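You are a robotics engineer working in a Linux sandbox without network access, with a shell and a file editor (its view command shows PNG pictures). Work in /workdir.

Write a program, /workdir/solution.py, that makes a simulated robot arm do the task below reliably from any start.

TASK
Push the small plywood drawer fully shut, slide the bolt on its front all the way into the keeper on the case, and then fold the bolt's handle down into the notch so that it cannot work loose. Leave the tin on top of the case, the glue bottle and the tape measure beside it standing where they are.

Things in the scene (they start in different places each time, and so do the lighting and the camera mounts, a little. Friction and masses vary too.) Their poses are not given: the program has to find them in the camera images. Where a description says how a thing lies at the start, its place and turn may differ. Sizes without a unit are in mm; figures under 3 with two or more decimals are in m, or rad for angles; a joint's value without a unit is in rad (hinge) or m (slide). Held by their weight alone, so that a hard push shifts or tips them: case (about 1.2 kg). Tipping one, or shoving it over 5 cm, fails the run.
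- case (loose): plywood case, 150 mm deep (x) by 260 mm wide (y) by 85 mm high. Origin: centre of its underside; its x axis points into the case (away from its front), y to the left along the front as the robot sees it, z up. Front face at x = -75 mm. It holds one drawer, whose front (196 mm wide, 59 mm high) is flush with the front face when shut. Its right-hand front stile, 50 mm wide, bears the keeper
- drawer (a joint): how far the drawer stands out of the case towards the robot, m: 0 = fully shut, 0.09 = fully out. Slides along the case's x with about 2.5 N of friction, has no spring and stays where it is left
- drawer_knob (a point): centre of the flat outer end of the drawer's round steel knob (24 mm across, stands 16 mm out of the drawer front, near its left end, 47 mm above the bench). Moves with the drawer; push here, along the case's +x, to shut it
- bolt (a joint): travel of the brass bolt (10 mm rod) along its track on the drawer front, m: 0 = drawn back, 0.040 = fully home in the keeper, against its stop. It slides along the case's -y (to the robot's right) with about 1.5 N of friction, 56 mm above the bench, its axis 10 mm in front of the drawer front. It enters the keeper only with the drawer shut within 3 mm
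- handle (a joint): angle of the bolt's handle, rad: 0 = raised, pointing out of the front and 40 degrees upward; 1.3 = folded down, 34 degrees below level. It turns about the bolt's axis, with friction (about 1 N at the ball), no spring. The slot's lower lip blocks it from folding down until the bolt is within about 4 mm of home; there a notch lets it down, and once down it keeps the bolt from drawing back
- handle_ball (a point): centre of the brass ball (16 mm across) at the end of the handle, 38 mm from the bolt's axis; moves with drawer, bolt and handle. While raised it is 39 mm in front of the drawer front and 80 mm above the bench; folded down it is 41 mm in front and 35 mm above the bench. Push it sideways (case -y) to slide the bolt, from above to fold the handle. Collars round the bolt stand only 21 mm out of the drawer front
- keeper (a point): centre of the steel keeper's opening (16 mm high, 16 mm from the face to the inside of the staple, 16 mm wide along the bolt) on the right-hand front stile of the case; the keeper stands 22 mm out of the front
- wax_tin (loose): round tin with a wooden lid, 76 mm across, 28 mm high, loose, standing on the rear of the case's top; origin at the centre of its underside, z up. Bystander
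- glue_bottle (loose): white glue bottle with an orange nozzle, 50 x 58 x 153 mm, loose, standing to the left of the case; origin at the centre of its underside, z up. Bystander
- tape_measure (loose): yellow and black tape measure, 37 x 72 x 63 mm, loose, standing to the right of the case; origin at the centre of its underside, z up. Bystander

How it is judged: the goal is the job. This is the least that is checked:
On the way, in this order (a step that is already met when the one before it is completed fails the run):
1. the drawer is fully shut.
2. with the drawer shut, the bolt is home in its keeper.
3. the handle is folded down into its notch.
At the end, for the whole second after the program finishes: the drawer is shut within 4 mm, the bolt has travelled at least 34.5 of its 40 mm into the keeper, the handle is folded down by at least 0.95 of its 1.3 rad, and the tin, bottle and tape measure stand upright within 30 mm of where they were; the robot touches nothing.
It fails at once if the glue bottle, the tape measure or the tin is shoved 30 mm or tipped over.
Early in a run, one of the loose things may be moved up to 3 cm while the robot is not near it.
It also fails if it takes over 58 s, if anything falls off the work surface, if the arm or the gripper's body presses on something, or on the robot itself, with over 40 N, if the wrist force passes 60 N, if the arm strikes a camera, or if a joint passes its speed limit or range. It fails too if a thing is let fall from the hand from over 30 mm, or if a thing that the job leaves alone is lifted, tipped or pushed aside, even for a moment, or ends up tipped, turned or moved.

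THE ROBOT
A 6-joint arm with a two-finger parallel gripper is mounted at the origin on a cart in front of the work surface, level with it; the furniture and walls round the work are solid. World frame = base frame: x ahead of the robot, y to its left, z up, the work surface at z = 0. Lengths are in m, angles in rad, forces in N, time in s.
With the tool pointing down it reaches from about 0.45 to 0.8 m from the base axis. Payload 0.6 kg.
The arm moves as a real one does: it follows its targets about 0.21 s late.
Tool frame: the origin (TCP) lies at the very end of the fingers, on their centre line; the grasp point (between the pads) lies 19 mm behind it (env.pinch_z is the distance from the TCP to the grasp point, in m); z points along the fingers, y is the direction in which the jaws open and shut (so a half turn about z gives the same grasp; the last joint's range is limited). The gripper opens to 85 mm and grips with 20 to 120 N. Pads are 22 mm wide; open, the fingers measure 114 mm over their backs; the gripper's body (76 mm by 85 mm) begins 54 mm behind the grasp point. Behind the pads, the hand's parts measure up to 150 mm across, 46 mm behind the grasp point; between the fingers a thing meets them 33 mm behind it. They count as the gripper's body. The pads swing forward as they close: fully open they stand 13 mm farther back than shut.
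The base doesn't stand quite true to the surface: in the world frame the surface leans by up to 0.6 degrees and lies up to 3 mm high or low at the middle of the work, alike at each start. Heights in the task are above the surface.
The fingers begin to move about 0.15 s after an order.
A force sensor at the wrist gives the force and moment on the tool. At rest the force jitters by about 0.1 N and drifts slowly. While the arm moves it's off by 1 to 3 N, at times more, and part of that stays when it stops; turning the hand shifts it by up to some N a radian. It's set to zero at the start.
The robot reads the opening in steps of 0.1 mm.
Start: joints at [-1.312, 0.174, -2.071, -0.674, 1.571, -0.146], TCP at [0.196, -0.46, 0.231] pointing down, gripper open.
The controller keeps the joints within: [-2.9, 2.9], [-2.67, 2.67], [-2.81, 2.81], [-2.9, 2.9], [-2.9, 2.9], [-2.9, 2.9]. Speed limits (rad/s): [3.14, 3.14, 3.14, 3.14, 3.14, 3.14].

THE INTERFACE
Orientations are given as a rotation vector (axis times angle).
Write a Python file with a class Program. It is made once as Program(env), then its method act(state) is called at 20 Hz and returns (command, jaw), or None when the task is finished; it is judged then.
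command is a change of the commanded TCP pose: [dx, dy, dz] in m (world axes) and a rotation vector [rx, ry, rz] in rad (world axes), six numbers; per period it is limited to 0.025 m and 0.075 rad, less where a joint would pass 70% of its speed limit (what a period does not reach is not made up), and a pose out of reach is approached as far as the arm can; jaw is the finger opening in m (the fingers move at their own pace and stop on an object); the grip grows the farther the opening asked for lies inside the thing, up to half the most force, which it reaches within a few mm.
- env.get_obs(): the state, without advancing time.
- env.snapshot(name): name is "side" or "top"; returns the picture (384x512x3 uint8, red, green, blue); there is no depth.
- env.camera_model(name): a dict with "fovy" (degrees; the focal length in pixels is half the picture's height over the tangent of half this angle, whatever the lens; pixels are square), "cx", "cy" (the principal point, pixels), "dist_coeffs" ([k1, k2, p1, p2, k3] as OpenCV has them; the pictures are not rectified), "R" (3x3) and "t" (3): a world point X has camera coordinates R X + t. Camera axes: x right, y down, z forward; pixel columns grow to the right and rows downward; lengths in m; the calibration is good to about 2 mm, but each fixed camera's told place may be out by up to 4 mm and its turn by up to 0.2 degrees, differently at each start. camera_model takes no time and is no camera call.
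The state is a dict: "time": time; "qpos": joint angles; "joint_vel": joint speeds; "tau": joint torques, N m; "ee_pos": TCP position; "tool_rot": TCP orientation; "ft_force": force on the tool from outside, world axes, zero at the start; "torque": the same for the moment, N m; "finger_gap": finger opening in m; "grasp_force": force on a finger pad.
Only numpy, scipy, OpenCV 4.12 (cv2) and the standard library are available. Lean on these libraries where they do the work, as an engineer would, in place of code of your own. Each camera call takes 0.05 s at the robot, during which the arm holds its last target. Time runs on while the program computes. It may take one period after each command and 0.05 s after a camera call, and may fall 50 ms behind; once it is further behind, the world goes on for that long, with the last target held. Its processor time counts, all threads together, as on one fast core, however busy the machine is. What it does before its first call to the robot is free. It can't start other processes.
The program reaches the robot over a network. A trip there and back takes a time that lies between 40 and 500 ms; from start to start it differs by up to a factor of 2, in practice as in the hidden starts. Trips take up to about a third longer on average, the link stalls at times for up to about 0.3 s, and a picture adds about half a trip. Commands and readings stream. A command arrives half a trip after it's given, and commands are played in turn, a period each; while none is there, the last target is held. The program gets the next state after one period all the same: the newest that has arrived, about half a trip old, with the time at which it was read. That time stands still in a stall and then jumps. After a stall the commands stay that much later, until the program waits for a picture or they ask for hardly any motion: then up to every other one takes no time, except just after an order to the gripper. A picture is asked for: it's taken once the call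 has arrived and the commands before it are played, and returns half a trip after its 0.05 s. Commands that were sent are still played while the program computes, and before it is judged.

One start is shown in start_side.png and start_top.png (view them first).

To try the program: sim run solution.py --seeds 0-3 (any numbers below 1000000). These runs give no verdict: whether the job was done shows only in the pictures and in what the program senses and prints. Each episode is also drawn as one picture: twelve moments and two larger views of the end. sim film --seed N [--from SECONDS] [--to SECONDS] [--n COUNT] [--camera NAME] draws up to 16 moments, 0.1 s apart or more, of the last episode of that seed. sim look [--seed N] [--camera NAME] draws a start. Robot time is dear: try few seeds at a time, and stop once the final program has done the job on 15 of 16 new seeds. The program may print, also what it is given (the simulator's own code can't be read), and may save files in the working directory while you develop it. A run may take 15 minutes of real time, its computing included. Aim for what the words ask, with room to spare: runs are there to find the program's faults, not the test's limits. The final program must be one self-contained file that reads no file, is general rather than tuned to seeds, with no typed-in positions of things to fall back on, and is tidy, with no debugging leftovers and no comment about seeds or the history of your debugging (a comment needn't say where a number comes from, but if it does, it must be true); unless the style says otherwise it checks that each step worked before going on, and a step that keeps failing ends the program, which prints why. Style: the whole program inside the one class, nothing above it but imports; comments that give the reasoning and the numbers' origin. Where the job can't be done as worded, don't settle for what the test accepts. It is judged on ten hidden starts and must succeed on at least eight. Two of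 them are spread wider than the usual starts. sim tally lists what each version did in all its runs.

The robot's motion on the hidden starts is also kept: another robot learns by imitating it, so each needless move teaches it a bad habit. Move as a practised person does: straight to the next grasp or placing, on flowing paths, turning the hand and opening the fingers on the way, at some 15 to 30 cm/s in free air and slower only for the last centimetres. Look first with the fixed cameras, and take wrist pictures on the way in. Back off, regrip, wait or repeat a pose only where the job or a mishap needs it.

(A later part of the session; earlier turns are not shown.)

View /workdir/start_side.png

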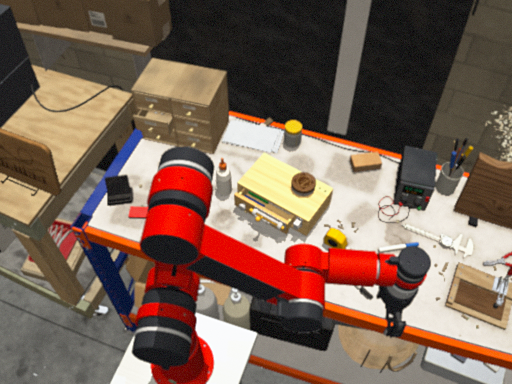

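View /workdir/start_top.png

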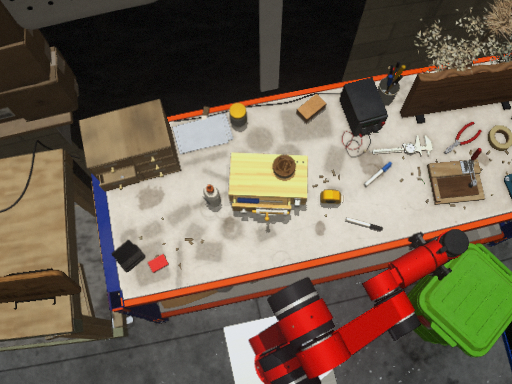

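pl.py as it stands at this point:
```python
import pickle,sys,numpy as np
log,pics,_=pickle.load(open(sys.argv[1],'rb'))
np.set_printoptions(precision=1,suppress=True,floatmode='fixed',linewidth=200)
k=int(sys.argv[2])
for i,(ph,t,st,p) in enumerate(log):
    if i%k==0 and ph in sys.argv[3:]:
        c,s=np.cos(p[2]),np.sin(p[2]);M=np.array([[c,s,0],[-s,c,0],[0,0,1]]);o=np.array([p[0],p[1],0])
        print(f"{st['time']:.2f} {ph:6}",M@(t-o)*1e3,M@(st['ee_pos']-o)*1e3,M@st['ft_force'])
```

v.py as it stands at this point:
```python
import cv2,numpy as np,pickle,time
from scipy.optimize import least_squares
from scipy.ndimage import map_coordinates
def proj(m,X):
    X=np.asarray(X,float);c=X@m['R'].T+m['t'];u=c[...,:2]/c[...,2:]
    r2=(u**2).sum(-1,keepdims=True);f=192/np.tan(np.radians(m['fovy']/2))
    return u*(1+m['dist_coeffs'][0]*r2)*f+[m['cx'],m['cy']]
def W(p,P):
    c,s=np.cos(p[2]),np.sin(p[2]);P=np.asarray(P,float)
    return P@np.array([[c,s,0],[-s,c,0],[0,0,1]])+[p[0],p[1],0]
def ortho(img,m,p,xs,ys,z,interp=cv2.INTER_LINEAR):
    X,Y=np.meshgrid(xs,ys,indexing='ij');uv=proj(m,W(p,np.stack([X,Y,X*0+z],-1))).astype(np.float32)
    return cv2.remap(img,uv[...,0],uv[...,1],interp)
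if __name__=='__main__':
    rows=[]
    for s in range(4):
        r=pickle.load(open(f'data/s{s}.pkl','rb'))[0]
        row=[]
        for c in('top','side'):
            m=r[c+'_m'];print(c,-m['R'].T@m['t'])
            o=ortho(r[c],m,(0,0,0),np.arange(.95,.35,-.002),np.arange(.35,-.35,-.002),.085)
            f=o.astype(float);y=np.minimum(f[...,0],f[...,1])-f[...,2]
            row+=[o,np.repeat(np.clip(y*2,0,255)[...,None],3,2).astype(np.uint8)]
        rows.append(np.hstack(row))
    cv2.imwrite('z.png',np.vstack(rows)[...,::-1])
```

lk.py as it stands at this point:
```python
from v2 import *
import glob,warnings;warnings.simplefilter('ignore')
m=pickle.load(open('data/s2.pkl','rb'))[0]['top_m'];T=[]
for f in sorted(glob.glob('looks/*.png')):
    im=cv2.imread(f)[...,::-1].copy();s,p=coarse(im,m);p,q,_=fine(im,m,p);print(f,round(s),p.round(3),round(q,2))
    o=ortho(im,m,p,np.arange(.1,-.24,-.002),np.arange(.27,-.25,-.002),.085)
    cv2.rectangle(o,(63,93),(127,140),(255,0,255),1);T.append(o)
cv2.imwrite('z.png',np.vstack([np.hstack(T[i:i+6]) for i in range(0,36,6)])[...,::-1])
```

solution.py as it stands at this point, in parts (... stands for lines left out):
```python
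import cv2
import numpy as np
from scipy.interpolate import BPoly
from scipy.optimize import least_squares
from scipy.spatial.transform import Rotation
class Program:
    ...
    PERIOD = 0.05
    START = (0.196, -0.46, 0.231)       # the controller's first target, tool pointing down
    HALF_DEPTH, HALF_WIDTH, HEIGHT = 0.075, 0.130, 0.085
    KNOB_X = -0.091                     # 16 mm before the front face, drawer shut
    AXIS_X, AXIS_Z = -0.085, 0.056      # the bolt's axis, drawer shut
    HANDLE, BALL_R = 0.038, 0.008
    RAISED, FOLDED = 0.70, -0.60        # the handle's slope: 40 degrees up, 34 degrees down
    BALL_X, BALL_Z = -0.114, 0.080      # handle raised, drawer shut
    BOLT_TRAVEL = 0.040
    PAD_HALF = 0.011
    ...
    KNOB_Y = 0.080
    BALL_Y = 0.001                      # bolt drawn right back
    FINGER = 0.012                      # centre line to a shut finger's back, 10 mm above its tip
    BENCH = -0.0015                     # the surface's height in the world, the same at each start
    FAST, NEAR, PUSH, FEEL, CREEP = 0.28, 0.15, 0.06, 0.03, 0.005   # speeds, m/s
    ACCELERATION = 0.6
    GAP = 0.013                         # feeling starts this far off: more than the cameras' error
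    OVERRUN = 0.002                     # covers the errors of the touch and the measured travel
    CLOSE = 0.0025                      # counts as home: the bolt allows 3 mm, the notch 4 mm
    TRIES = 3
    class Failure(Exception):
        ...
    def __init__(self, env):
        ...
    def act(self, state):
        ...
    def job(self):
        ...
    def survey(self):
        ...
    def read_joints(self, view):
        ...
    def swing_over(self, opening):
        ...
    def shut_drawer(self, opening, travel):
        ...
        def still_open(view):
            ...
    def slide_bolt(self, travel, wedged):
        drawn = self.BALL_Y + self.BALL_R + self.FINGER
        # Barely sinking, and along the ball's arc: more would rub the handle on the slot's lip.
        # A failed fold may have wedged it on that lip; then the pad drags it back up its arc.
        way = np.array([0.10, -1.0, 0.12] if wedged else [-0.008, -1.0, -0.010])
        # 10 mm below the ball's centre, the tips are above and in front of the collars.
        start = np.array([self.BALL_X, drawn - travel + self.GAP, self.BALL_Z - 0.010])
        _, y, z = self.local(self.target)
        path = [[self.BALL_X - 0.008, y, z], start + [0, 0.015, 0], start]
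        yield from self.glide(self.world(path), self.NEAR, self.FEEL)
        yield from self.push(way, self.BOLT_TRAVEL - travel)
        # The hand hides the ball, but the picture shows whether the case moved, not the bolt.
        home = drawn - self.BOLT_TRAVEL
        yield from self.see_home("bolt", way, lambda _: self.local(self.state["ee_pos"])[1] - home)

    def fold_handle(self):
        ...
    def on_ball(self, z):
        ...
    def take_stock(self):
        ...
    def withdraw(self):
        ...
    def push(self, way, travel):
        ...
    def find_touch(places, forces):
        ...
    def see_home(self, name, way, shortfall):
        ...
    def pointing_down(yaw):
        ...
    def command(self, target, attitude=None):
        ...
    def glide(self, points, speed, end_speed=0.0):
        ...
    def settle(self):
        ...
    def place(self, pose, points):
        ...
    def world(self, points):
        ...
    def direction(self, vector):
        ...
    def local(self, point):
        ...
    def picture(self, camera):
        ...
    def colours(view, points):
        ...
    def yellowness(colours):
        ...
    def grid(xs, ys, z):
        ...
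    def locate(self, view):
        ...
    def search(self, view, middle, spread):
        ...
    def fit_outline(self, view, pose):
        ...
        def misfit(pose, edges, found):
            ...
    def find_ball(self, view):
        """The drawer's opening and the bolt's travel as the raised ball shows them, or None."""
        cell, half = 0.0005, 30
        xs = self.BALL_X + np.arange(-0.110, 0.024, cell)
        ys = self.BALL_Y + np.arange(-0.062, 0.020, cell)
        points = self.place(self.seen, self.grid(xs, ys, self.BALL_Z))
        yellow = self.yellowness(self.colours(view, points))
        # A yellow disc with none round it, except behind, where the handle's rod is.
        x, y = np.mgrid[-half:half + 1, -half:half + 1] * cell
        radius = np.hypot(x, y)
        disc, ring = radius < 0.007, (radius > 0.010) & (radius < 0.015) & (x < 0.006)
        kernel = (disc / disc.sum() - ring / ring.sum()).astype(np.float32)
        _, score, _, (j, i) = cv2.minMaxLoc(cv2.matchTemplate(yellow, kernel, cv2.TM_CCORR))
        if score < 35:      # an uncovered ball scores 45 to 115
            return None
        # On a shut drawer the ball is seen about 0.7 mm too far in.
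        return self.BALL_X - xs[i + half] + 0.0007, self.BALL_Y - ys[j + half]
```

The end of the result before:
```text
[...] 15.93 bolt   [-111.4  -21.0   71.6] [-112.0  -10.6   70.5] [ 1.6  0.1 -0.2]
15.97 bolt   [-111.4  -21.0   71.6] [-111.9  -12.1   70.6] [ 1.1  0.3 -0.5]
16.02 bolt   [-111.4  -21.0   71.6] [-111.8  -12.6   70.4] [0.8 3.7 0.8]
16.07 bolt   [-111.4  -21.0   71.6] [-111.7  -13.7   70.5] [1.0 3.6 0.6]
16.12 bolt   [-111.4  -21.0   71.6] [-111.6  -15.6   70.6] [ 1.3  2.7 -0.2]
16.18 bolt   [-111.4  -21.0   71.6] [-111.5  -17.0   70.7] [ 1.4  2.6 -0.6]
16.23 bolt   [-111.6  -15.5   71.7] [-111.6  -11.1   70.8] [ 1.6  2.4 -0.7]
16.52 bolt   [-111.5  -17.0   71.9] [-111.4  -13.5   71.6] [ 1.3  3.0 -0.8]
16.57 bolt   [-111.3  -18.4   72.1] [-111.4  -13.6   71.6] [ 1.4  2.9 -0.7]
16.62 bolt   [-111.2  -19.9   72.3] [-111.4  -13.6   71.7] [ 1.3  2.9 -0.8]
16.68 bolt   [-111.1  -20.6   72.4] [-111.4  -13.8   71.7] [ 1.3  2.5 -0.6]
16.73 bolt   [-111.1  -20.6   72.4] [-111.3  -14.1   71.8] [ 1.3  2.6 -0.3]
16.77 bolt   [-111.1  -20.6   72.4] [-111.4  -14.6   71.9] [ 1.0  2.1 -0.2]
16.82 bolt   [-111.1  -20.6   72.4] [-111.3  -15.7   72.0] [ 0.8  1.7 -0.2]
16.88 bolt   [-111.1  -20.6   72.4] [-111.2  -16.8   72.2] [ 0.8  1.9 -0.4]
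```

```bash
cd /workdir; python3 - <<'E'
s=open('solution.py').read()
a=s.index("        # Barely sinking");b=s.index("        _, y, z = self.local(self.target)")
s=s[:a]+'''        if wedged:
            # A failed fold leaves the ball some 7 mm low and the handle stuck on the slot's lip.
            # Rising along the ball's arc as it pushes, the finger drags it free.
            way, below = np.array([0.10, -1.0, 0.25]), 0.022
        else:
            # Barely sinking, along the ball's arc: more would rub the handle on that lip.
            way, below = np.array([-0.008, -1.0, -0.010]), 0.010
        # The tips reach below the ball's centre, and pass 7 mm in front of the collars.
        start = np.array([self.BALL_X, drawn - travel + self.GAP, self.BALL_Z - below])
'''+s[b:]
open('solution.py','w').write(s)
E
cat solution.py wrap.txt > dev.py; (cat dev.py; sed -n '/^Dev=Program/,$p' fault.py) > f2.py; mv f2.py fault.py; sim run fault.py --seeds 9 | tee out.txt; python3 pl.py $(grep -o 'data/d_.*' out.txt|head -1) 1 bolt | tail -35
```

```text
seed 9: ran (23.65 s, 0.15 s of it while the program computed)
  peaks (forces smoothed over 0.04 s; joint_speed as a share of its limit): {'wrist_N': 9.82, 'joint_speed': 0.26}
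  printed:
      0.35  fit [580.    8.6 671.8] 0.94 corr [0. 0.] tcp None
      0.35  fit [567.4  12.9 679.9] 0.86 corr [0. 0.] tcp [-583.4 -129.4  224.9]
         ball [44.2  7. ]
      2.84 swing fit [580.    8.5 671.7] 0.94 corr [-5.1  1.7] tcp [-164.8   32.2  113.8]
         touch err -10.6
      5.09 drawer fit [579.9   8.5 672.8] 0.82 corr [-13.3  -4.9] tcp [-99.7  80.2  40.4]
         ball [6.2 7. ]
      5.74 drawer fit [579.7   8.3 673.1] 0.82 corr [-13.3  -4.9] tcp [-92.9  80.2  39.9]
         ball [-0.8  6.5]
         touch err 0.8
         fold stop [-118.1  -39.9   79.2] 9.6417
    Looking again: the handle stopped 38 mm above the notch's end.
      11.69 fold fit [579.7   8.9 665. ] 0.94 corr [-5.8  0.2] tcp [-317.8 -149.5  181.6]
         ball [ 2.7 28.5]
      13.49 swing fit [579.8   8.8 665.3] 0.82 corr [-5.8  0.2] tcp [-125.    74.9  115.4]
         touch err 0.7
      15.69 bolt fit [581.    4.9 708.5] 0.78 corr [-5.3 -0.4] tcp [-110.3  -12.2   64.9]
      16.39 bolt fit [581.5   4.2 716.2] 0.77 corr [-5.3 -0.4] tcp [-109.5  -18.1   66.7]
         fold stop [-119.7  -39.3   41.5] 19.7417
    Drawer shut, bolt home, handle folded.
      22.24 peek fit [581.7   3.9 721.4] 0.88 corr [-5.3 -0.4] tcp [-159.1  101.   200. ]
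         ball None
    data/d_1799222610631252.pkl
seed 9 drawn, picture: /workdir/pics/film_26_9.png
1 run
14.24 bolt   [-114.0    5.5   56.5] [-116.4   40.1   76.5] [-0.6  1.2 -0.5]
14.29 bolt   [-113.8    4.0   56.9] [-115.7   34.2   72.1] [-0.6  1.1 -0.7]
14.34 bolt   [-113.7    2.5   57.2] [-115.2   28.2   68.0] [ 0.2  0.3 -0.5]
14.39 bolt   [-113.5    1.0   57.6] [-114.7   22.6   64.3] [ 0.3  0.2 -1.0]
14.44 bolt   [-113.4   -0.5   58.0] [-114.4   17.6   61.4] [ 0.2  0.4 -0.7]
14.49 bolt   [-113.2   -2.0   58.4] [-114.1   13.4   59.6] [-0.4  0.5 -1.2]
14.54 bolt   [-113.1   -3.5   58.8] [-113.7   10.0   58.8] [ 0.7  0.4 -0.7]
14.59 bolt   [-112.9   -5.0   59.1] [-113.5    7.4   58.3] [-0.1  0.4 -0.2]
14.64 bolt   [-112.8   -6.5   59.5] [-113.3    5.3   58.1] [-0.0  0.6 -0.4]
14.69 bolt   [-112.7   -8.0   59.9] [-113.1    3.4   58.2] [-0.2  0.5 -0.3]
14.74 bolt   [-112.5   -9.5   60.2] [-112.9    1.5   58.5] [-0.2  0.8 -0.6]
14.79 bolt   [-112.4  -11.0   60.6] [-112.7   -0.1   58.7] [-0.2  0.7 -0.2]
14.84 bolt   [-112.2  -12.5   61.0] [-112.6   -1.7   58.9] [-0.4  0.9 -0.2]
14.89 bolt   [-112.0  -14.0   61.4] [-112.5   -3.2   59.1] [-0.2  0.9 -0.3]
14.94 bolt   [-111.9  -15.5   61.7] [-112.5   -4.7   59.3] [ 0.2  0.8 -0.3]
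14.99 bolt   [-111.7  -17.0   62.1] [-112.4   -6.2   59.4] [ 0.2  0.9 -0.4]
15.04 bolt   [-111.6  -18.5   62.5] [-112.3   -7.6   59.6] [ 0.2  1.1 -0.4]
15.09 bolt   [-111.5  -19.7   62.8] [-112.2   -8.5   59.6] [-0.6  4.4  0.7]
15.14 bolt   [-111.4  -20.5   63.0] [-112.1   -9.3   59.6] [-0.2  4.5  0.9]
15.19 bolt   [-111.3  -21.4   63.2] [-112.0  -11.0   60.0] [ 0.0  3.4 -1.0]
15.24 bolt   [-111.3  -21.7   63.3] [-111.7  -12.6   60.5] [ 0.0  3.5 -1.7]
15.29 bolt   [-111.4  -21.0   63.3] [-111.6  -13.5   61.0] [ 0.6  3.2 -2.3]
15.34 bolt   [-111.4  -21.0   63.3] [-111.4  -15.2   61.5] [ 0.4  3.1 -2.8]
15.39 bolt   [-111.4  -21.0   63.3] [-111.3  -16.7   62.0] [ 0.2  3.1 -2.6]
15.44 bolt   [-111.4  -21.0   63.3] [-111.3  -18.1   62.4] [ 0.2  2.6 -2.5]
15.49 bolt   [-110.4  -13.8   63.7] [-110.3  -10.7   62.9] [-0.2  2.4 -2.0]
15.74 bolt   [-110.3  -15.2   64.0] [-110.3  -12.2   63.4] [ 0.0  2.3 -2.0]
15.79 bolt   [-110.1  -16.7   64.4] [-110.3  -12.3   63.4] [ 0.1  2.2 -2.0]
15.84 bolt   [-110.0  -18.1   64.8] [-110.2  -12.4   63.5] [-0.1  2.2 -2.1]
15.89 bolt   [-109.8  -19.6   65.1] [-110.2  -12.4   63.5] [-0.0  2.4 -1.8]
15.94 bolt   [-109.8  -20.2   65.3] [-110.2  -12.7   63.5] [-0.3  2.6 -1.8]
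15.99 bolt   [-109.8  -20.2   65.3] [-110.2  -13.4   63.7] [-0.1  2.7 -2.0]
16.04 bolt   [-109.8  -20.2   65.3] [-110.0  -14.4   63.9] [-0.5  2.6 -2.0]
16.09 bolt   [-109.8  -20.2   65.3] [-109.8  -15.6   64.3] [-0.0  2.8 -2.0]
16.14 bolt   [-109.8  -20.2   65.3] [-109.7  -16.9   64.6] [ 0.1  2.5 -2.2]
```

```bash
cd /workdir; sed -n 1,345p solution.py; awk 'length>100{print FILENAME": "FNR}' solution.py
```

```text
import cv2
import numpy as np
from scipy.interpolate import BPoly
from scipy.optimize import least_squares
from scipy.spatial.transform import Rotation


class Program:
    """Shuts the drawer, slides the bolt home and folds its handle, all with the shut fingertips.

    The case slides on the bench at little more than the drawer's own friction, so pushing until
    the force rises would shove it away. Each push therefore feels for the first touch, goes on by
    the travel the camera measured, and is checked in a picture. The cameras are good to 1 mm
    within a picture but may be 1 cm out in the world; the touches take that error out.

    Points are in the case's frame (x into the case, y to the left, z up) unless called world.
    """

    # From the task's description.
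    PERIOD = 0.05
    START = (0.196, -0.46, 0.231)       # the controller's first target, tool pointing down
    HALF_DEPTH, HALF_WIDTH, HEIGHT = 0.075, 0.130, 0.085
    KNOB_X = -0.091                     # 16 mm before the front face, drawer shut
    AXIS_X, AXIS_Z = -0.085, 0.056      # the bolt's axis, drawer shut
    HANDLE, BALL_R = 0.038, 0.008
    RAISED, FOLDED = 0.70, -0.60        # the handle's slope: 40 degrees up, 34 degrees down
    BALL_X, BALL_Z = -0.114, 0.080      # handle raised, drawer shut
    BOLT_TRAVEL = 0.040
    PAD_HALF = 0.011

    # Measured in the cameras' pictures and by touch.
    KNOB_Y = 0.080
    BALL_Y = 0.001                      # bolt drawn right back
    FINGER = 0.012                      # centre line to a shut finger's back, 10 mm above its tip
    BENCH = -0.0015                     # the surface's height in the world, the same at each start

    FAST, NEAR, PUSH, FEEL, CREEP = 0.28, 0.15, 0.06, 0.03, 0.005   # speeds, m/s
    ACCELERATION = 0.6
    GAP = 0.013                         # feeling starts this far off: more than the cameras' error
    OVERRUN = 0.002                     # covers the errors of the touch and the measured travel
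    CLOSE = 0.0025                      # counts as home: the bolt allows 3 mm, the notch 4 mm
    TRIES = 3

    class Failure(Exception):
        """A step cannot be completed; the message says why."""

    def __init__(self, env):
        self.env = env
        self.state = None
        self.target = np.array(self.START)  # commanded TCP position, world
        self.attitude = None                # commanded tool orientation
        self.speed = 0.0                    # commanded speed along the path
        self.seen = None                    # the case's x, y and yaw as the top camera has them
        self.correction = np.zeros(3)       # what must be added to that to get the true pose
        self.steps = self.job()

    def act(self, state):
        self.state = state
        try:
            return next(self.steps), 0.0
        except StopIteration:
            return None

    # ---------------------------------------------------------------- the job

    def job(self):
        yaw = Rotation.from_rotvec(self.state["tool_rot"]).as_euler("xyz")[2]
        self.attitude = self.pointing_down(yaw)
        try:
            opening, travel = self.survey()
            for attempt in range(1, self.TRIES + 1):
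                yield from self.swing_over(opening)
                if opening > self.CLOSE:
                    yield from self.shut_drawer(opening, travel)
                yield from self.slide_bolt(travel, wedged=attempt > 1)
                trouble = yield from self.fold_handle()
                if trouble is None:
                    print("Drawer shut, bolt home, handle folded.")
                    break
                if attempt == self.TRIES:
                    raise self.Failure(trouble)
                print(f"Looking again: {trouble}.")
                opening, travel = yield from self.take_stock()
        except self.Failure as failure:
            print(f"Giving up: {failure}.")
        yield from self.withdraw()

    def survey(self):
        """First look, with the arm out of the way: the drawer's opening and the bolt's travel."""
        top, side = self.picture("top"), self.picture("side")
        self.locate(top)
        # The cameras' errors are independent, so a mean is better than either. The side camera
        # looks aslant and counts for less, and not at all if the arm hides the case from it.
        pose, agreement = self.fit_outline(side, self.seen)
        if agreement > 0.5:
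            self.correction[:2] = 0.4 * (pose - self.seen)[:2]
        return self.read_joints(top)

    def read_joints(self, view):
        """The drawer's opening and the bolt's travel, from a top picture with the arm clear."""
        ball = self.find_ball(view)
        if ball is None:
            raise self.Failure("the handle's ball is not to be seen")
        return ball

    def swing_over(self, opening):
        """Swing round the base to just above the knob, and look whether the case has been moved."""
        above = self.world([self.KNOB_X - self.PAD_HALF - opening - 0.022, self.KNOB_Y, 0.11])
        # A straight line would pass too near the base; the arc's tangents meet at `bow`.
        ends = np.array([self.target[:2], above[:2]])
        radii = np.linalg.norm(ends, axis=1)
        between = (ends / radii[:, None]).mean(axis=0)
        bow = np.append(between / (between @ between) * 0.95 * radii.mean(), 0.22)
        yield from self.glide([bow, above], self.FAST)
        self.locate(self.picture("top"))

    def shut_drawer(self, opening, travel):
        shut = self.KNOB_X - self.PAD_HALF
        # The tips cover the knob's middle (47 mm up). Sinking as they push, they drag the case
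        # down on to the bench, which helps it to stay; rising, they would lighten it.
        way = np.array([1.0, 0, -0.07])
        start = np.array([shut - opening - self.GAP, self.KNOB_Y, 0.043])
        path = [start + [-0.009, 0, 0.035], start + [-0.009, 0, 0], start]
        yield from self.glide(self.world(path), self.NEAR, self.FEEL)
        yield from self.push(way, opening)

        def still_open(view):
            # The ball tells, unless the hand hides it; then the finger on the knob does.
            ball = self.find_ball(view)
            if ball is not None and abs(ball[1] - travel) < 0.004:
                return ball[0]
            return shut - self.local(self.state["ee_pos"])[0]

        yield from self.see_home("drawer", way, still_open)
        # The finger on the shut drawer is the best measure of where the case's front is.
        error = self.local(self.state["ee_pos"])[0] - shut
        self.correction += self.direction([error, 0, 0])

    def slide_bolt(self, travel, wedged):
        drawn = self.BALL_Y + self.BALL_R + self.FINGER
        if wedged:
            # A failed fold leaves the ball some 7 mm low and the handle stuck on the slot's lip.
            # Rising along the ball's arc as it pushes, the finger drags it free.
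            way, below = np.array([0.10, -1.0, 0.25]), 0.022
        else:
            # Barely sinking, along the ball's arc: more would rub the handle on that lip.
            way, below = np.array([-0.008, -1.0, -0.010]), 0.010
        # The tips reach below the ball's centre, and pass 7 mm in front of the collars.
        start = np.array([self.BALL_X, drawn - travel + self.GAP, self.BALL_Z - below])
        _, y, z = self.local(self.target)
        path = [[self.BALL_X - 0.008, y, z], start + [0, 0.015, 0], start]
        yield from self.glide(self.world(path), self.NEAR, self.FEEL)
        yield from self.push(way, self.BOLT_TRAVEL - travel)
        # The hand hides the ball, but the picture shows whether the case moved, not the bolt.
        home = drawn - self.BOLT_TRAVEL
        yield from self.see_home("bolt", way, lambda _: self.local(self.state["ee_pos"])[1] - home)

    def fold_handle(self):
        """Press the ball down its arc. Returns None if it reached the notch's end, else why not."""
        top, bottom = (self.AXIS_Z + self.BALL_R + self.HANDLE * np.sin(slope)
                       for slope in (self.RAISED, self.FOLDED))
        z = top + 0.005
        start, here = self.on_ball(z), self.local(self.target)
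        path = [here + [0, 0.012, 0.003], [here[0], here[1] + 0.003, z + 0.014],
                start + [0, 0, 0.010], start]
        yield from self.glide(self.world(path), self.NEAR * 0.6, 0.02)
        in_air = []
        while True:
            height, force = self.local(self.state["ee_pos"])[2], self.state["ft_force"][2]
            if len(in_air) < 8:
                in_air.append(force)
            arrived = height < bottom + 0.005
            # The handle takes about 1 N, and more high on its arc, where the pads drag.
            blocked = force - np.median(in_air) > (2.5 if arrived else 5.0)
            if blocked or height < bottom - 0.006:
                break
            # Force is felt some 0.35 s late, so go slowly wherever something hard may come:
            # at first the slot's lip, should the bolt not be home, and last the notch's end.
            limit = 0.02 if height > top - 0.005 else 0.045
            self.speed = min(limit, max(self.CREEP, 6 * (z - bottom - 0.0005)))
            z -= self.speed * self.PERIOD
            if z < bottom - 0.012:
                raise self.Failure("the arm does not follow")
            yield self.command(self.world(self.on_ball(z)))
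        # Take back at once what was commanded beyond the stop.
        yield self.command(self.world(self.on_ball(height + 0.002)))
        if not blocked:
            return "the fingers missed the ball"
        if not arrived:
            return f"the handle stopped {1000 * (height - bottom):.0f} mm above the notch's end"
        return None

    def on_ball(self, z):
        """Where the fingertips ride on the ball when they are at height z."""
        sine = (z - self.AXIS_Z - self.BALL_R) / self.HANDLE
        slope = np.arcsin(np.clip(sine, np.sin(self.FOLDED), np.sin(self.RAISED)))
        # Above level, a pad that held the ball back would wedge the handle. The ball rolls 8 mm
        # a radian under the tips; moving out half as fast again, they draw it along instead.
        ahead = 1.5 * self.BALL_R * max(slope, 0.0) - 0.004
        x = self.AXIS_X - self.HANDLE * np.cos(slope) + ahead
        return np.array([x, self.BALL_Y - self.BOLT_TRAVEL, z])

    def take_stock(self):
        """After a mishap, swing the arm off the case and read opening and travel afresh."""
        above = np.append(self.target[:2], 0.18)
        aside = Rotation.from_euler("z", -0.45).apply(above)    # some 20 cm to the right
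        self.speed = 0.0
        yield from self.glide([above, above, aside], self.FAST)
        yield from self.settle()
        top = self.picture("top")
        self.locate(top)
        opening, travel = self.read_joints(top)
        # A bolt past half way is in the keeper, so the drawer is shut; the ball then stands
        # farther out only because the handle has been lowered.
        return 0.0 if travel > self.BOLT_TRAVEL / 2 else opening, travel

    def withdraw(self):
        """Lift the fingers clear of the handle and the case."""
        if self.seen is not None and self.target[2] < 0.1:
            x, y, z = self.local(self.target)
            self.speed = 0.0
            yield from self.glide(self.world([[x - 0.004, y, z + 0.04], [x - 0.03, y, 0.12]]),
                                  self.NEAR)

    # ---------------------------------------------------------------- pushing

    def push(self, way, travel):
        """Move along `way`, feel for the touch expected GAP ahead, and push `travel` beyond it."""
        origin, way = self.target.copy(), self.direction(way)
        ahead = way * [1, 1, 0]
        places, forces = [], []
        touch, sent = None, 0.0
        while True:
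            place = (self.state["ee_pos"] - origin) @ ahead
            if -0.002 < place < 2 * self.GAP + 0.003 and place not in places:
                places.append(place)
                forces.append(-self.state["ft_force"] @ ahead)
                touch = self.find_touch(places, forces)
            # Without a touch the cameras' estimate has to do.
            left = (self.GAP if touch is None else touch) + travel + self.OVERRUN - sent
            if left < 1e-4:
                break
            limit = self.FEEL if touch is None else self.PUSH
            self.speed = min(limit, self.speed + 0.01, 0.012 + 5 * left)
            sent += min(self.speed * self.PERIOD, left)
            yield self.command(origin + sent * way)
        if touch is not None:
            self.correction += (touch - self.GAP) * ahead
        yield from self.settle()

    @staticmethod
    def find_touch(places, forces):
        """The place where the force steps up most clearly, or None. The sensor's offset cancels."""
        best, touch = 0.0, None
        for k in range(3, len(forces) - 2):
            step = np.median(forces[k:]) - np.median(forces[:k])
            clarity = (np.mean(forces[k:]) - np.mean(forces[:k])) * np.sqrt(k * (len(forces) - k))
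            if step > 0.7 and clarity > best:       # half the bolt's friction, twice the noise
                best, touch = clarity, (places[k - 1] + places[k]) / 2
        return touch

    def see_home(self, name, way, shortfall):
        """Check a push in a top picture, by the function `shortfall`, and make up what is missing."""
        before = np.inf
        for _ in range(self.TRIES + 1):
            view = self.picture("top")
            self.locate(view)
            short = shortfall(view)
            stuck = short > before - 0.001
            # Within the measure's error of home, a part that goes no farther is at its stop.
            if short < self.CLOSE or (stuck and short < 2 * self.CLOSE):
                return
            if stuck:
                break
            before = short
            more = min(short + self.OVERRUN / 2, 0.010)     # little, for the case may give instead
            yield from self.glide([self.target + self.direction(more * way)], self.FEEL)
            yield from self.settle()
        raise self.Failure(f"the {name} stays {1000 * short:.0f} mm short of home")

    # ---------------------------------------------------------------- moving

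    @staticmethod
    def pointing_down(yaw):
        return Rotation.from_euler("xz", [np.pi, yaw])

    def command(self, target, attitude=None):
        """The change that takes the commanded pose to the one given."""
        attitude = self.attitude if attitude is None else attitude
        change = np.r_[target - self.target, (attitude * self.attitude.inv()).as_rotvec()]
        self.target, self.attitude = target, attitude
        return change

    def glide(self, points, speed, end_speed=0.0):
        """Follow the Bezier curve of these world points, squaring the hand to the case."""
        curve = BPoly(np.vstack([self.target, points])[:, None], [0, 1])
        knots = np.linspace(0, 1, 200)
        lengths = np.r_[0, np.cumsum(np.linalg.norm(np.diff(curve(knots), axis=0), axis=1))]
        first = self.attitude
        turn = (self.pointing_down(self.seen[2]) * first.inv()).as_rotvec()
        gain = self.ACCELERATION * self.PERIOD
        done = 0.0
        while done < lengths[-1]:
            # The speed from which steps of `gain` come down to end_speed in the way that is left.
            braking = np.sqrt((end_speed + gain / 2) ** 2
                              + 2 * self.ACCELERATION * (lengths[-1] - done)) - gain / 2
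            self.speed = min(speed, self.speed + gain, max(braking, self.CREEP))
            done = min(done + self.speed * self.PERIOD, lengths[-1])
            yield self.command(curve(np.interp(done, lengths, knots)),
                               Rotation.from_rotvec(turn * done / lengths[-1]) * first)
        self.speed = end_speed

    def settle(self):
        """Let the arm all but catch up; it covers the rest while a picture is being asked for."""
        self.speed = 0.0
        for _ in range(30):
            if np.linalg.norm(self.state["ee_pos"] - self.target) < 0.003:
                return
            yield np.zeros(6)
        raise self.Failure("the arm does not reach its target")

    # ---------------------------------------------------------------- frames

    def place(self, pose, points):
        """Points of a frame that lies on the bench at pose (x, y, yaw), in the world."""
        turn = Rotation.from_euler("z", pose[2]).as_matrix()
        return np.asarray(points) @ turn.T + [pose[0], pose[1], self.BENCH]

    def world(self, points):
        return self.place(self.seen + self.correction, points)

    def direction(self, vector):
        return Rotation.from_euler("z", self.seen[2]).apply(vector)

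    def local(self, point):
        return Rotation.from_euler("z", -self.seen[2]).apply(point - self.world(np.zeros(3)))

    # ---------------------------------------------------------------- seeing

    def picture(self, camera):
        view = self.env.snapshot(camera).astype(np.float32), self.env.camera_model(camera)
        self.state = self.env.get_obs()
        return view

    @staticmethod
solution.py: 263
```

```bash
cd /workdir; python3 - <<'E'
s=open('solution.py').read()
def rep(a,b):
    global s
    assert s.count(a)==1,a
    s=s.replace(a,b)
def between(a,b,new):
    global s
    i=s.index(a);j=s.index(b,i);s=s[:i]+new+s[j:]
between("        def still_open","    def slide_bolt",'''        def opening_seen(view):
            # Brass anywhere but on the ball's line is something else: the hand hides the ball.
            ball = self.find_ball(view)
            return ball[0] if ball is not None and abs(ball[1] - travel) < 0.004 else None

        yield from self.check_push("drawer", way, np.array([shut, 0, 0]), opening_seen)

''')
between("        # The hand hides the ball, but","    def fold_handle",'''        yield from self.check_push("bolt", way, np.array([0, drawn - self.BOLT_TRAVEL, 0]))

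''')
between("    def see_home","    # ------",'''    def check_push(self, name, way, home, seen_short=lambda view: None):
        """Check in a top picture that a part is home, and make up what is missing.

        Where the part cannot be seen, the finger on it tells: the picture shows how far the case
        has given, and so whether the finger has come level with `home`.
        """
        axis = np.round(way)
        before = np.inf
        for _ in range(self.TRIES + 1):
            view = self.picture("top")
            self.locate(view)
            finger_short = (home - self.local(self.state["ee_pos"])) @ axis
            short = seen_short(view)
            short = finger_short if short is None else short
            stuck = short > before - 0.001
            # Within the measure's error of home, a part that goes no farther is at its stop.
            if short < self.CLOSE or (stuck and short < 2 * self.CLOSE):
                # The finger at the stop is the best measure of where the case is.
                self.correction -= self.direction(finger_short * axis)
                return
            if stuck:
                break
            before = short
            more = min(short + self.OVERRUN / 2, 0.010)     # little, for the case may give instead
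            yield from self.glide([self.target + self.direction(more * way)], self.FEEL)
            yield from self.settle()
        raise self.Failure(f"the {name} stays {1000 * short:.0f} mm short of home")

''')
between("    @staticmethod\n    def find_touch","    def check_push",'''    def find_touch(self, places, forces):
        """The place where the force steps up most clearly, or None. The sensor's offset cancels."""
        best, span = 0.0, None
        for k in range(3, len(forces) - 2):
            step = np.median(forces[k:]) - np.median(forces[:k])
            clarity = (np.mean(forces[k:]) - np.mean(forces[:k])) * np.sqrt(k * (len(forces) - k))
            if step > 0.7 and clarity > best:       # half the bolt's friction, twice the noise
                best, span = clarity, np.linspace(places[k - 1], places[k], 9)
        if span is None:
            return None
        # A stall of the link leaves a wide span between readings; within it, lean towards the
        # cameras' estimate, which is typically 3 mm out.
        return np.average(span, weights=np.exp(-0.5 * ((span - self.GAP) / 0.003) ** 2))

''')
rep('''        in_air = []
        while True:
''','''        in_air = []
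        for _ in range(round(10 / self.PERIOD)):
''')
rep('''            z -= self.speed * self.PERIOD
            if z < bottom - 0.012:
                raise self.Failure("the arm does not follow")
            yield self.command(self.world(self.on_ball(z)))
''','''            # Beyond the notch's end, lead the arm by 2.5 mm at most, even if the link stalls:
            # that presses with some 12 N, and about 20 N would tip the case.
            z = max(z - self.speed * self.PERIOD, min(z, bottom, height - 0.0025))
            yield self.command(self.world(self.on_ball(z)))
        else:
            raise self.Failure("the arm does not follow the handle down")
''')
open('solution.py','w').write(s)
E
awk 'length>100{print FILENAME": "FNR}' solution.py
python3 - <<'E'
import pickle,glob,cv2,numpy as np
from solution import Program
m=pickle.load(open('data/s2.pkl','rb'))[0]['top_m'];R=[]
mm=cv2.minMaxLoc;sc=[]
def rec(a):r=mm(a);sc.append(r[1]);return r
cv2.minMaxLoc=rec
from v import proj
for f in sorted(glob.glob('looks/*.png')):
    P=Program(None);im=cv2.imread(f)[...,::-1].astype(np.float32).copy();sc.clear();P.locate((im,m));a=max(sc);P.find_ball((im,m));b=sc[-1]
    cv2.fillPoly(im,[proj(m,P.place(P.seen,[[.09,.15,.08],[.09,-.15,.08],[-.2,-.15,.08],[-.2,.15,.08]])).astype(np.int32)],(190,190,185))
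    sc.clear();P.search((im,m),(0.625,0,0),(.2,.35,np.radians(60)));R.append((a,max(sc),b))
R=np.array(R);print('case',R[:,0].min(),'rival',R[:,1].max(),'ratio',(R[:,0]/R[:,1]).min(),'ball',R[:,2].min(),R[:,2].max())
log,_,_=pickle.load(open('data/d_1799222488782559.pkl','rb'));print('grasp',max(l[2]['grasp_force'] for l in log),log[-1][2]['finger_gap'])
E
```

```text
case 41.64872360229492 rival 25.479015350341797 ratio 2.0391352564199976 ball 50.95396423339844 121.34454345703125
grasp 5.4462165758013725 0.0
```

```bash
cd /workdir; sed -i 's/scores 45 to 115/scores 50 to 120/' solution.py; sim run solution.py --seeds 1000-1007 | tee f1.txt
```

```text
seed 1000: ran (13.68 s, 0.1 s of it while the program computed)
  peaks (forces smoothed over 0.04 s; joint_speed as a share of its limit): {'wrist_N': 10.3, 'joint_speed': 0.21}
  printed:
    Drawer shut, bolt home, handle folded.
seed 1001: ran (13.71 s, 0.08 s of it while the program computed)
  peaks (forces smoothed over 0.04 s; joint_speed as a share of its limit): {'wrist_N': 9.89, 'joint_speed': 0.2}
  printed:
    Drawer shut, bolt home, handle folded.
seed 1002: ran (13.27 s, 0.08 s of it while the program computed)
  peaks (forces smoothed over 0.04 s; joint_speed as a share of its limit): {'wrist_N': 9.34, 'joint_speed': 0.19}
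  printed:
    Drawer shut, bolt home, handle folded.
seed 1003: ran (13.48 s, 0.11 s of it while the program computed)
  peaks (forces smoothed over 0.04 s; joint_speed as a share of its limit): {'wrist_N': 7.99, 'joint_speed': 0.18}
  printed:
    Drawer shut, bolt home, handle folded.
seed 1004: ran (13.66 s, 0.13 s of it while the program computed)
  peaks (forces smoothed over 0.04 s; joint_speed as a share of its limit): {'wrist_N': 8.71, 'joint_speed': 0.18}
  printed:
    Drawer shut, bolt home, handle folded.
seed 1005: ran (13.82 s, 0.1 s of it while the program computed)
  peaks (forces smoothed over 0.04 s; joint_speed as a share of its limit): {'wrist_N': 10.41, 'joint_speed': 0.22}
  printed:
    Drawer shut, bolt home, handle folded.
seed 1006: ran (14.74 s, 0.07 s of it while the program computed)
  peaks (forces smoothed over 0.04 s; joint_speed as a share of its limit): {'wrist_N': 10.02, 'joint_speed': 0.18}
  printed:
    Drawer shut, bolt home, handle folded.
seed 1007: ran (14.28 s, 0.12 s of it while the program computed)
  peaks (forces smoothed over 0.04 s; joint_speed as a share of its limit): {'wrist_N': 8.88, 'joint_speed': 0.19}
  printed:
    Drawer shut, bolt home, handle folded.
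seed 1000 drawn, picture: /workdir/pics/film_34_1000.png
seed 1001 drawn, picture: /workdir/pics/film_34_1001.png
seed 1002 drawn, picture: /workdir/pics/film_34_1002.png
seed 1003 drawn, picture: /workdir/pics/film_34_1003.png
seed 1004 drawn, picture: /workdir/pics/film_34_1004.png
seed 1005 drawn, picture: /workdir/pics/film_34_1005.png
seed 1006 drawn, picture: /workdir/pics/film_34_1006.png
seed 1007 drawn, picture: /workdir/pics/film_34_1007.png
8 run
```

```bash
cd /workdir; sim run solution.py --seeds 1008-1015 | tee f2.txt | grep -v drawn
```

View /workdir/pics/film_34_1000.png

```text
seed 1008: ran (13.58 s, 0.12 s of it while the program computed)
  peaks (forces smoothed over 0.04 s; joint_speed as a share of its limit): {'wrist_N': 9.78, 'joint_speed': 0.23}
  printed:
    Drawer shut, bolt home, handle folded.
seed 1009: ran (14.22 s, 0.12 s of it while the program computed)
  peaks (forces smoothed over 0.04 s; joint_speed as a share of its limit): {'wrist_N': 10.11, 'joint_speed': 0.21}
  printed:
    Drawer shut, bolt home, handle folded.
seed 1010: ran (13.91 s, 0.11 s of it while the program computed)
  peaks (forces smoothed over 0.04 s; joint_speed as a share of its limit): {'wrist_N': 9.57, 'joint_speed': 0.2}
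  printed:
    Drawer shut, bolt home, handle folded.
seed 1011: ran (13.68 s, 0.11 s of it while the program computed)
  peaks (forces smoothed over 0.04 s; joint_speed as a share of its limit): {'wrist_N': 9.66, 'joint_speed': 0.18}
  printed:
    Drawer shut, bolt home, handle folded.
seed 1012: ran (14.91 s, 0.1 s of it while the program computed)
  peaks (forces smoothed over 0.04 s; joint_speed as a share of its limit): {'wrist_N': 9.87, 'joint_speed': 0.2}
  printed:
    Drawer shut, bolt home, handle folded.
seed 1013: ran (13.63 s, 0.08 s of it while the program computed)
  peaks (forces smoothed over 0.04 s; joint_speed as a share of its limit): {'wrist_N': 8.33, 'joint_speed': 0.18}
  printed:
    Drawer shut, bolt home, handle folded.
seed 1014: ran (12.91 s, 0.1 s of it while the program computed)
  peaks (forces smoothed over 0.04 s; joint_speed as a share of its limit): {'wrist_N': 8.73, 'joint_speed': 0.21}
  printed:
    Drawer shut, bolt home, handle folded.
seed 1015: ran (14.05 s, 0.1 s of it while the program computed)
  peaks (forces smoothed over 0.04 s; joint_speed as a share of its limit): {'wrist_N': 7.26, 'joint_speed': 0.18}
  printed:
    Drawer shut, bolt home, handle folded.
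8 run
```

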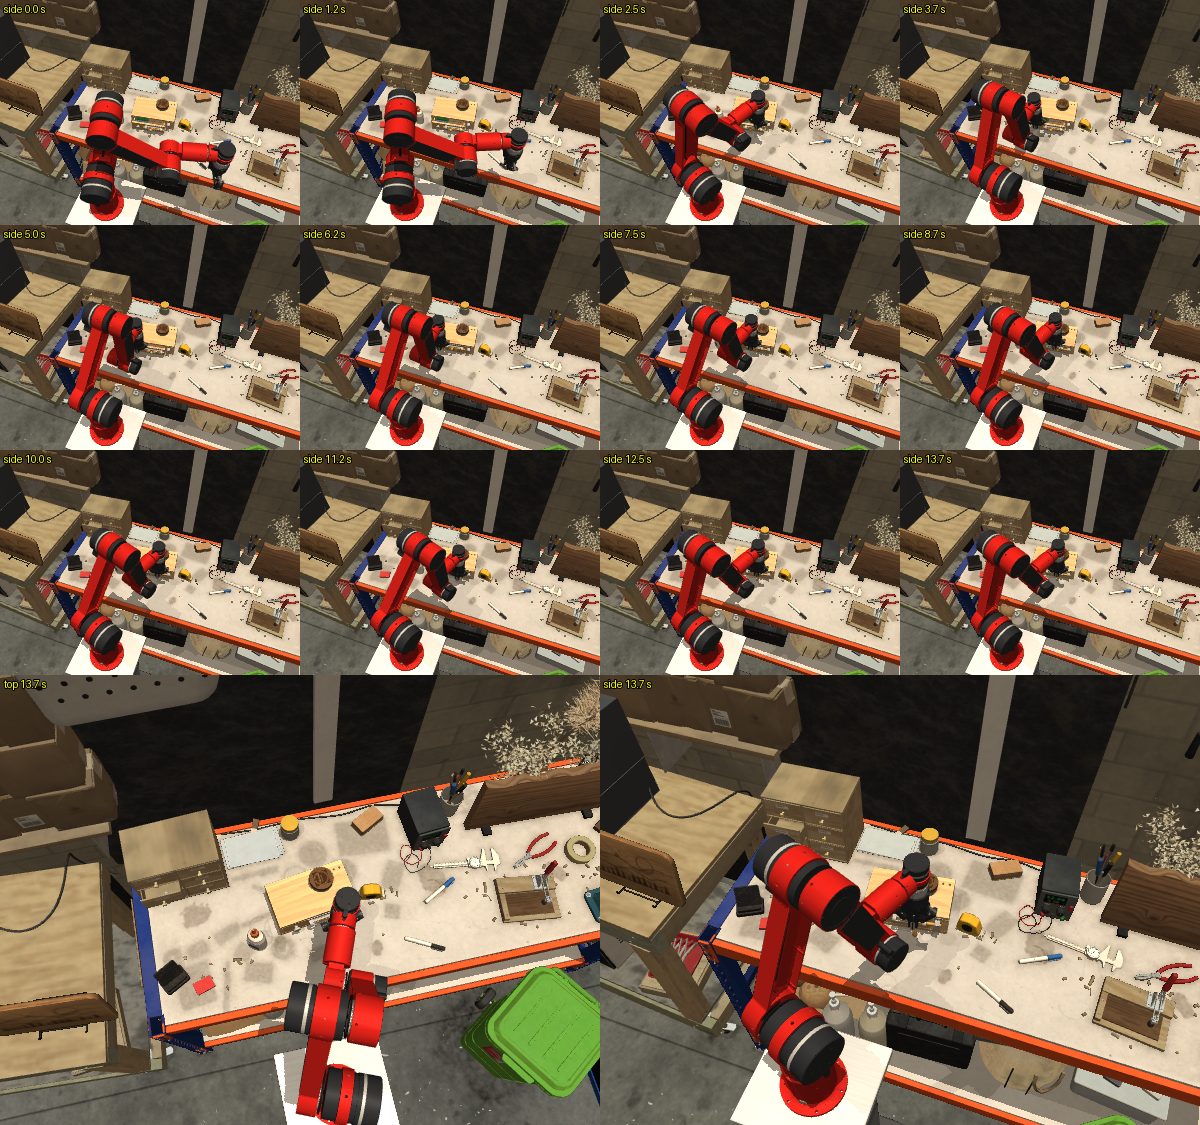

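```bash
cd /workdir; for s in $(seq 1000 1015); do sim film --seed $s --n 2 --camera top | grep -o '/workdir.*png'; done > fl.txt; python3 -c "
import cv2
for f in open('fl.txt').read().split()[:2]:print(f,cv2.imread(f).shape)"; cp $(head -1 fl.txt) z.png
```

View /workdir/z.png

```text
/workdir/pics/part_0_1000.png (450, 1200, 3)
/workdir/pics/part_1_1001.png (450, 1200, 3)
```

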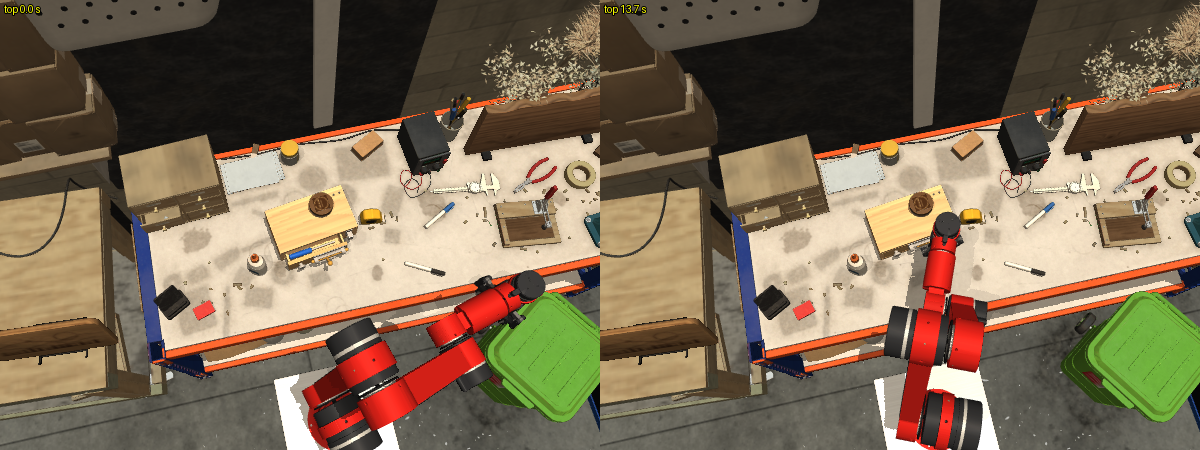

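```bash
cd /workdir; python3 -c "
import cv2,numpy as np
T=[]
for f in open('fl.txt').read().split():
    i=cv2.imread(f);a=i[150:310,210:430];b=i[150:310,810:1030]
    T.append(cv2.resize(cv2.addWeighted(a,.5,b,.5,0),None,fx=2,fy=2,interpolation=cv2.INTER_CUBIC))
cv2.imwrite('z.png',np.vstack([np.hstack(T[i:i+4]) for i in range(0,16,4)]))"; sim tally
```

View /workdir/z.png

```text
version 1, cap.py: 4 runs, on seeds 0-3; peak wrist force 0 N, highest fall 0 mm, largest shift of a thing to be left alone 1 mm
version 2, x1.py: 1 runs, on seeds 1; peak wrist force 6 N, highest fall 0 mm, largest shift of a thing to be left alone 13 mm
version 3, x2.py: 1 runs, on seeds 2; peak wrist force 1 N, highest fall 0 mm, largest shift of a thing to be left alone 0 mm
version 4, dev.py: 1 runs, on seeds 1; peak wrist force 5 N, highest fall 0 mm, largest shift of a thing to be left alone 6 mm
version 5, dev.py: 4 runs, on seeds 2-5; peak wrist force 15 N, highest fall 0 mm, largest shift of a thing to be left alone 2 mm
version 6, dev.py: 4 runs, on seeds 2-3,6-7; peak wrist force 10 N, highest fall 0 mm, largest shift of a thing to be left alone 2 mm
version 7, fault.py: 2 runs, on seeds 8-9; peak wrist force 10 N, highest fall 0 mm, largest shift of a thing to be left alone 5 mm
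version 8, fault.py: 2 runs, on seeds 8-9; peak wrist force 16 N, highest fall 0 mm, largest shift of a thing to be left alone 11 mm
version 9, dev.py: 4 runs, on seeds 10-13; peak wrist force 10 N, highest fall 0 mm, largest shift of a thing to be left alone 2 mm
version 10, fault.py: 2 runs, on seeds 8-9; peak wrist force 16 N, highest fall 0 mm, largest shift of a thing to be left alone 10 mm
version 11, fault.py: 1 runs, on seeds 9; peak wrist force 10 N, highest fall 0 mm, largest shift of a thing to be left alone 5 mm
version 12, solution.py as it stands: 16 runs, on seeds 1000-1015; peak wrist force 10 N, highest fall 0 mm, largest shift of a thing to be left alone 2 mm
```

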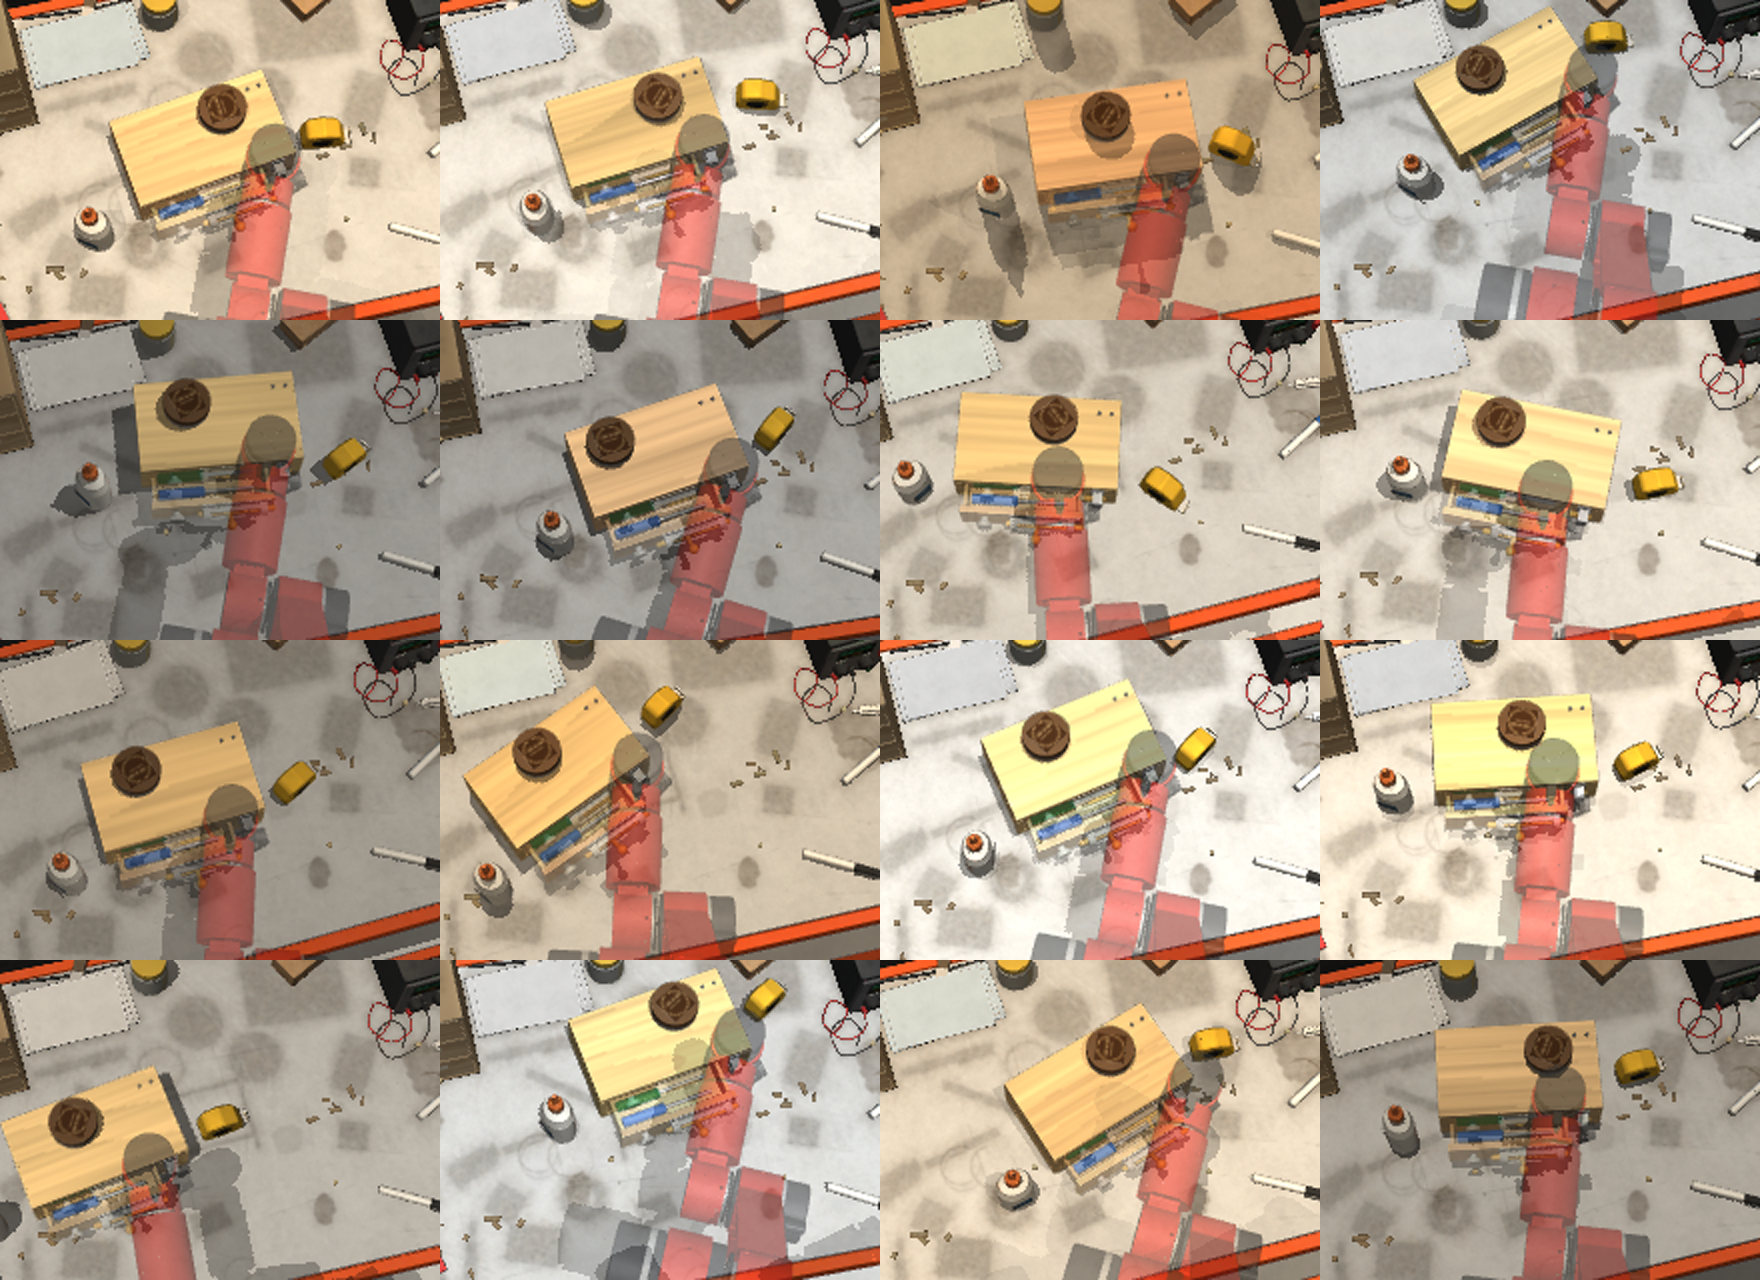

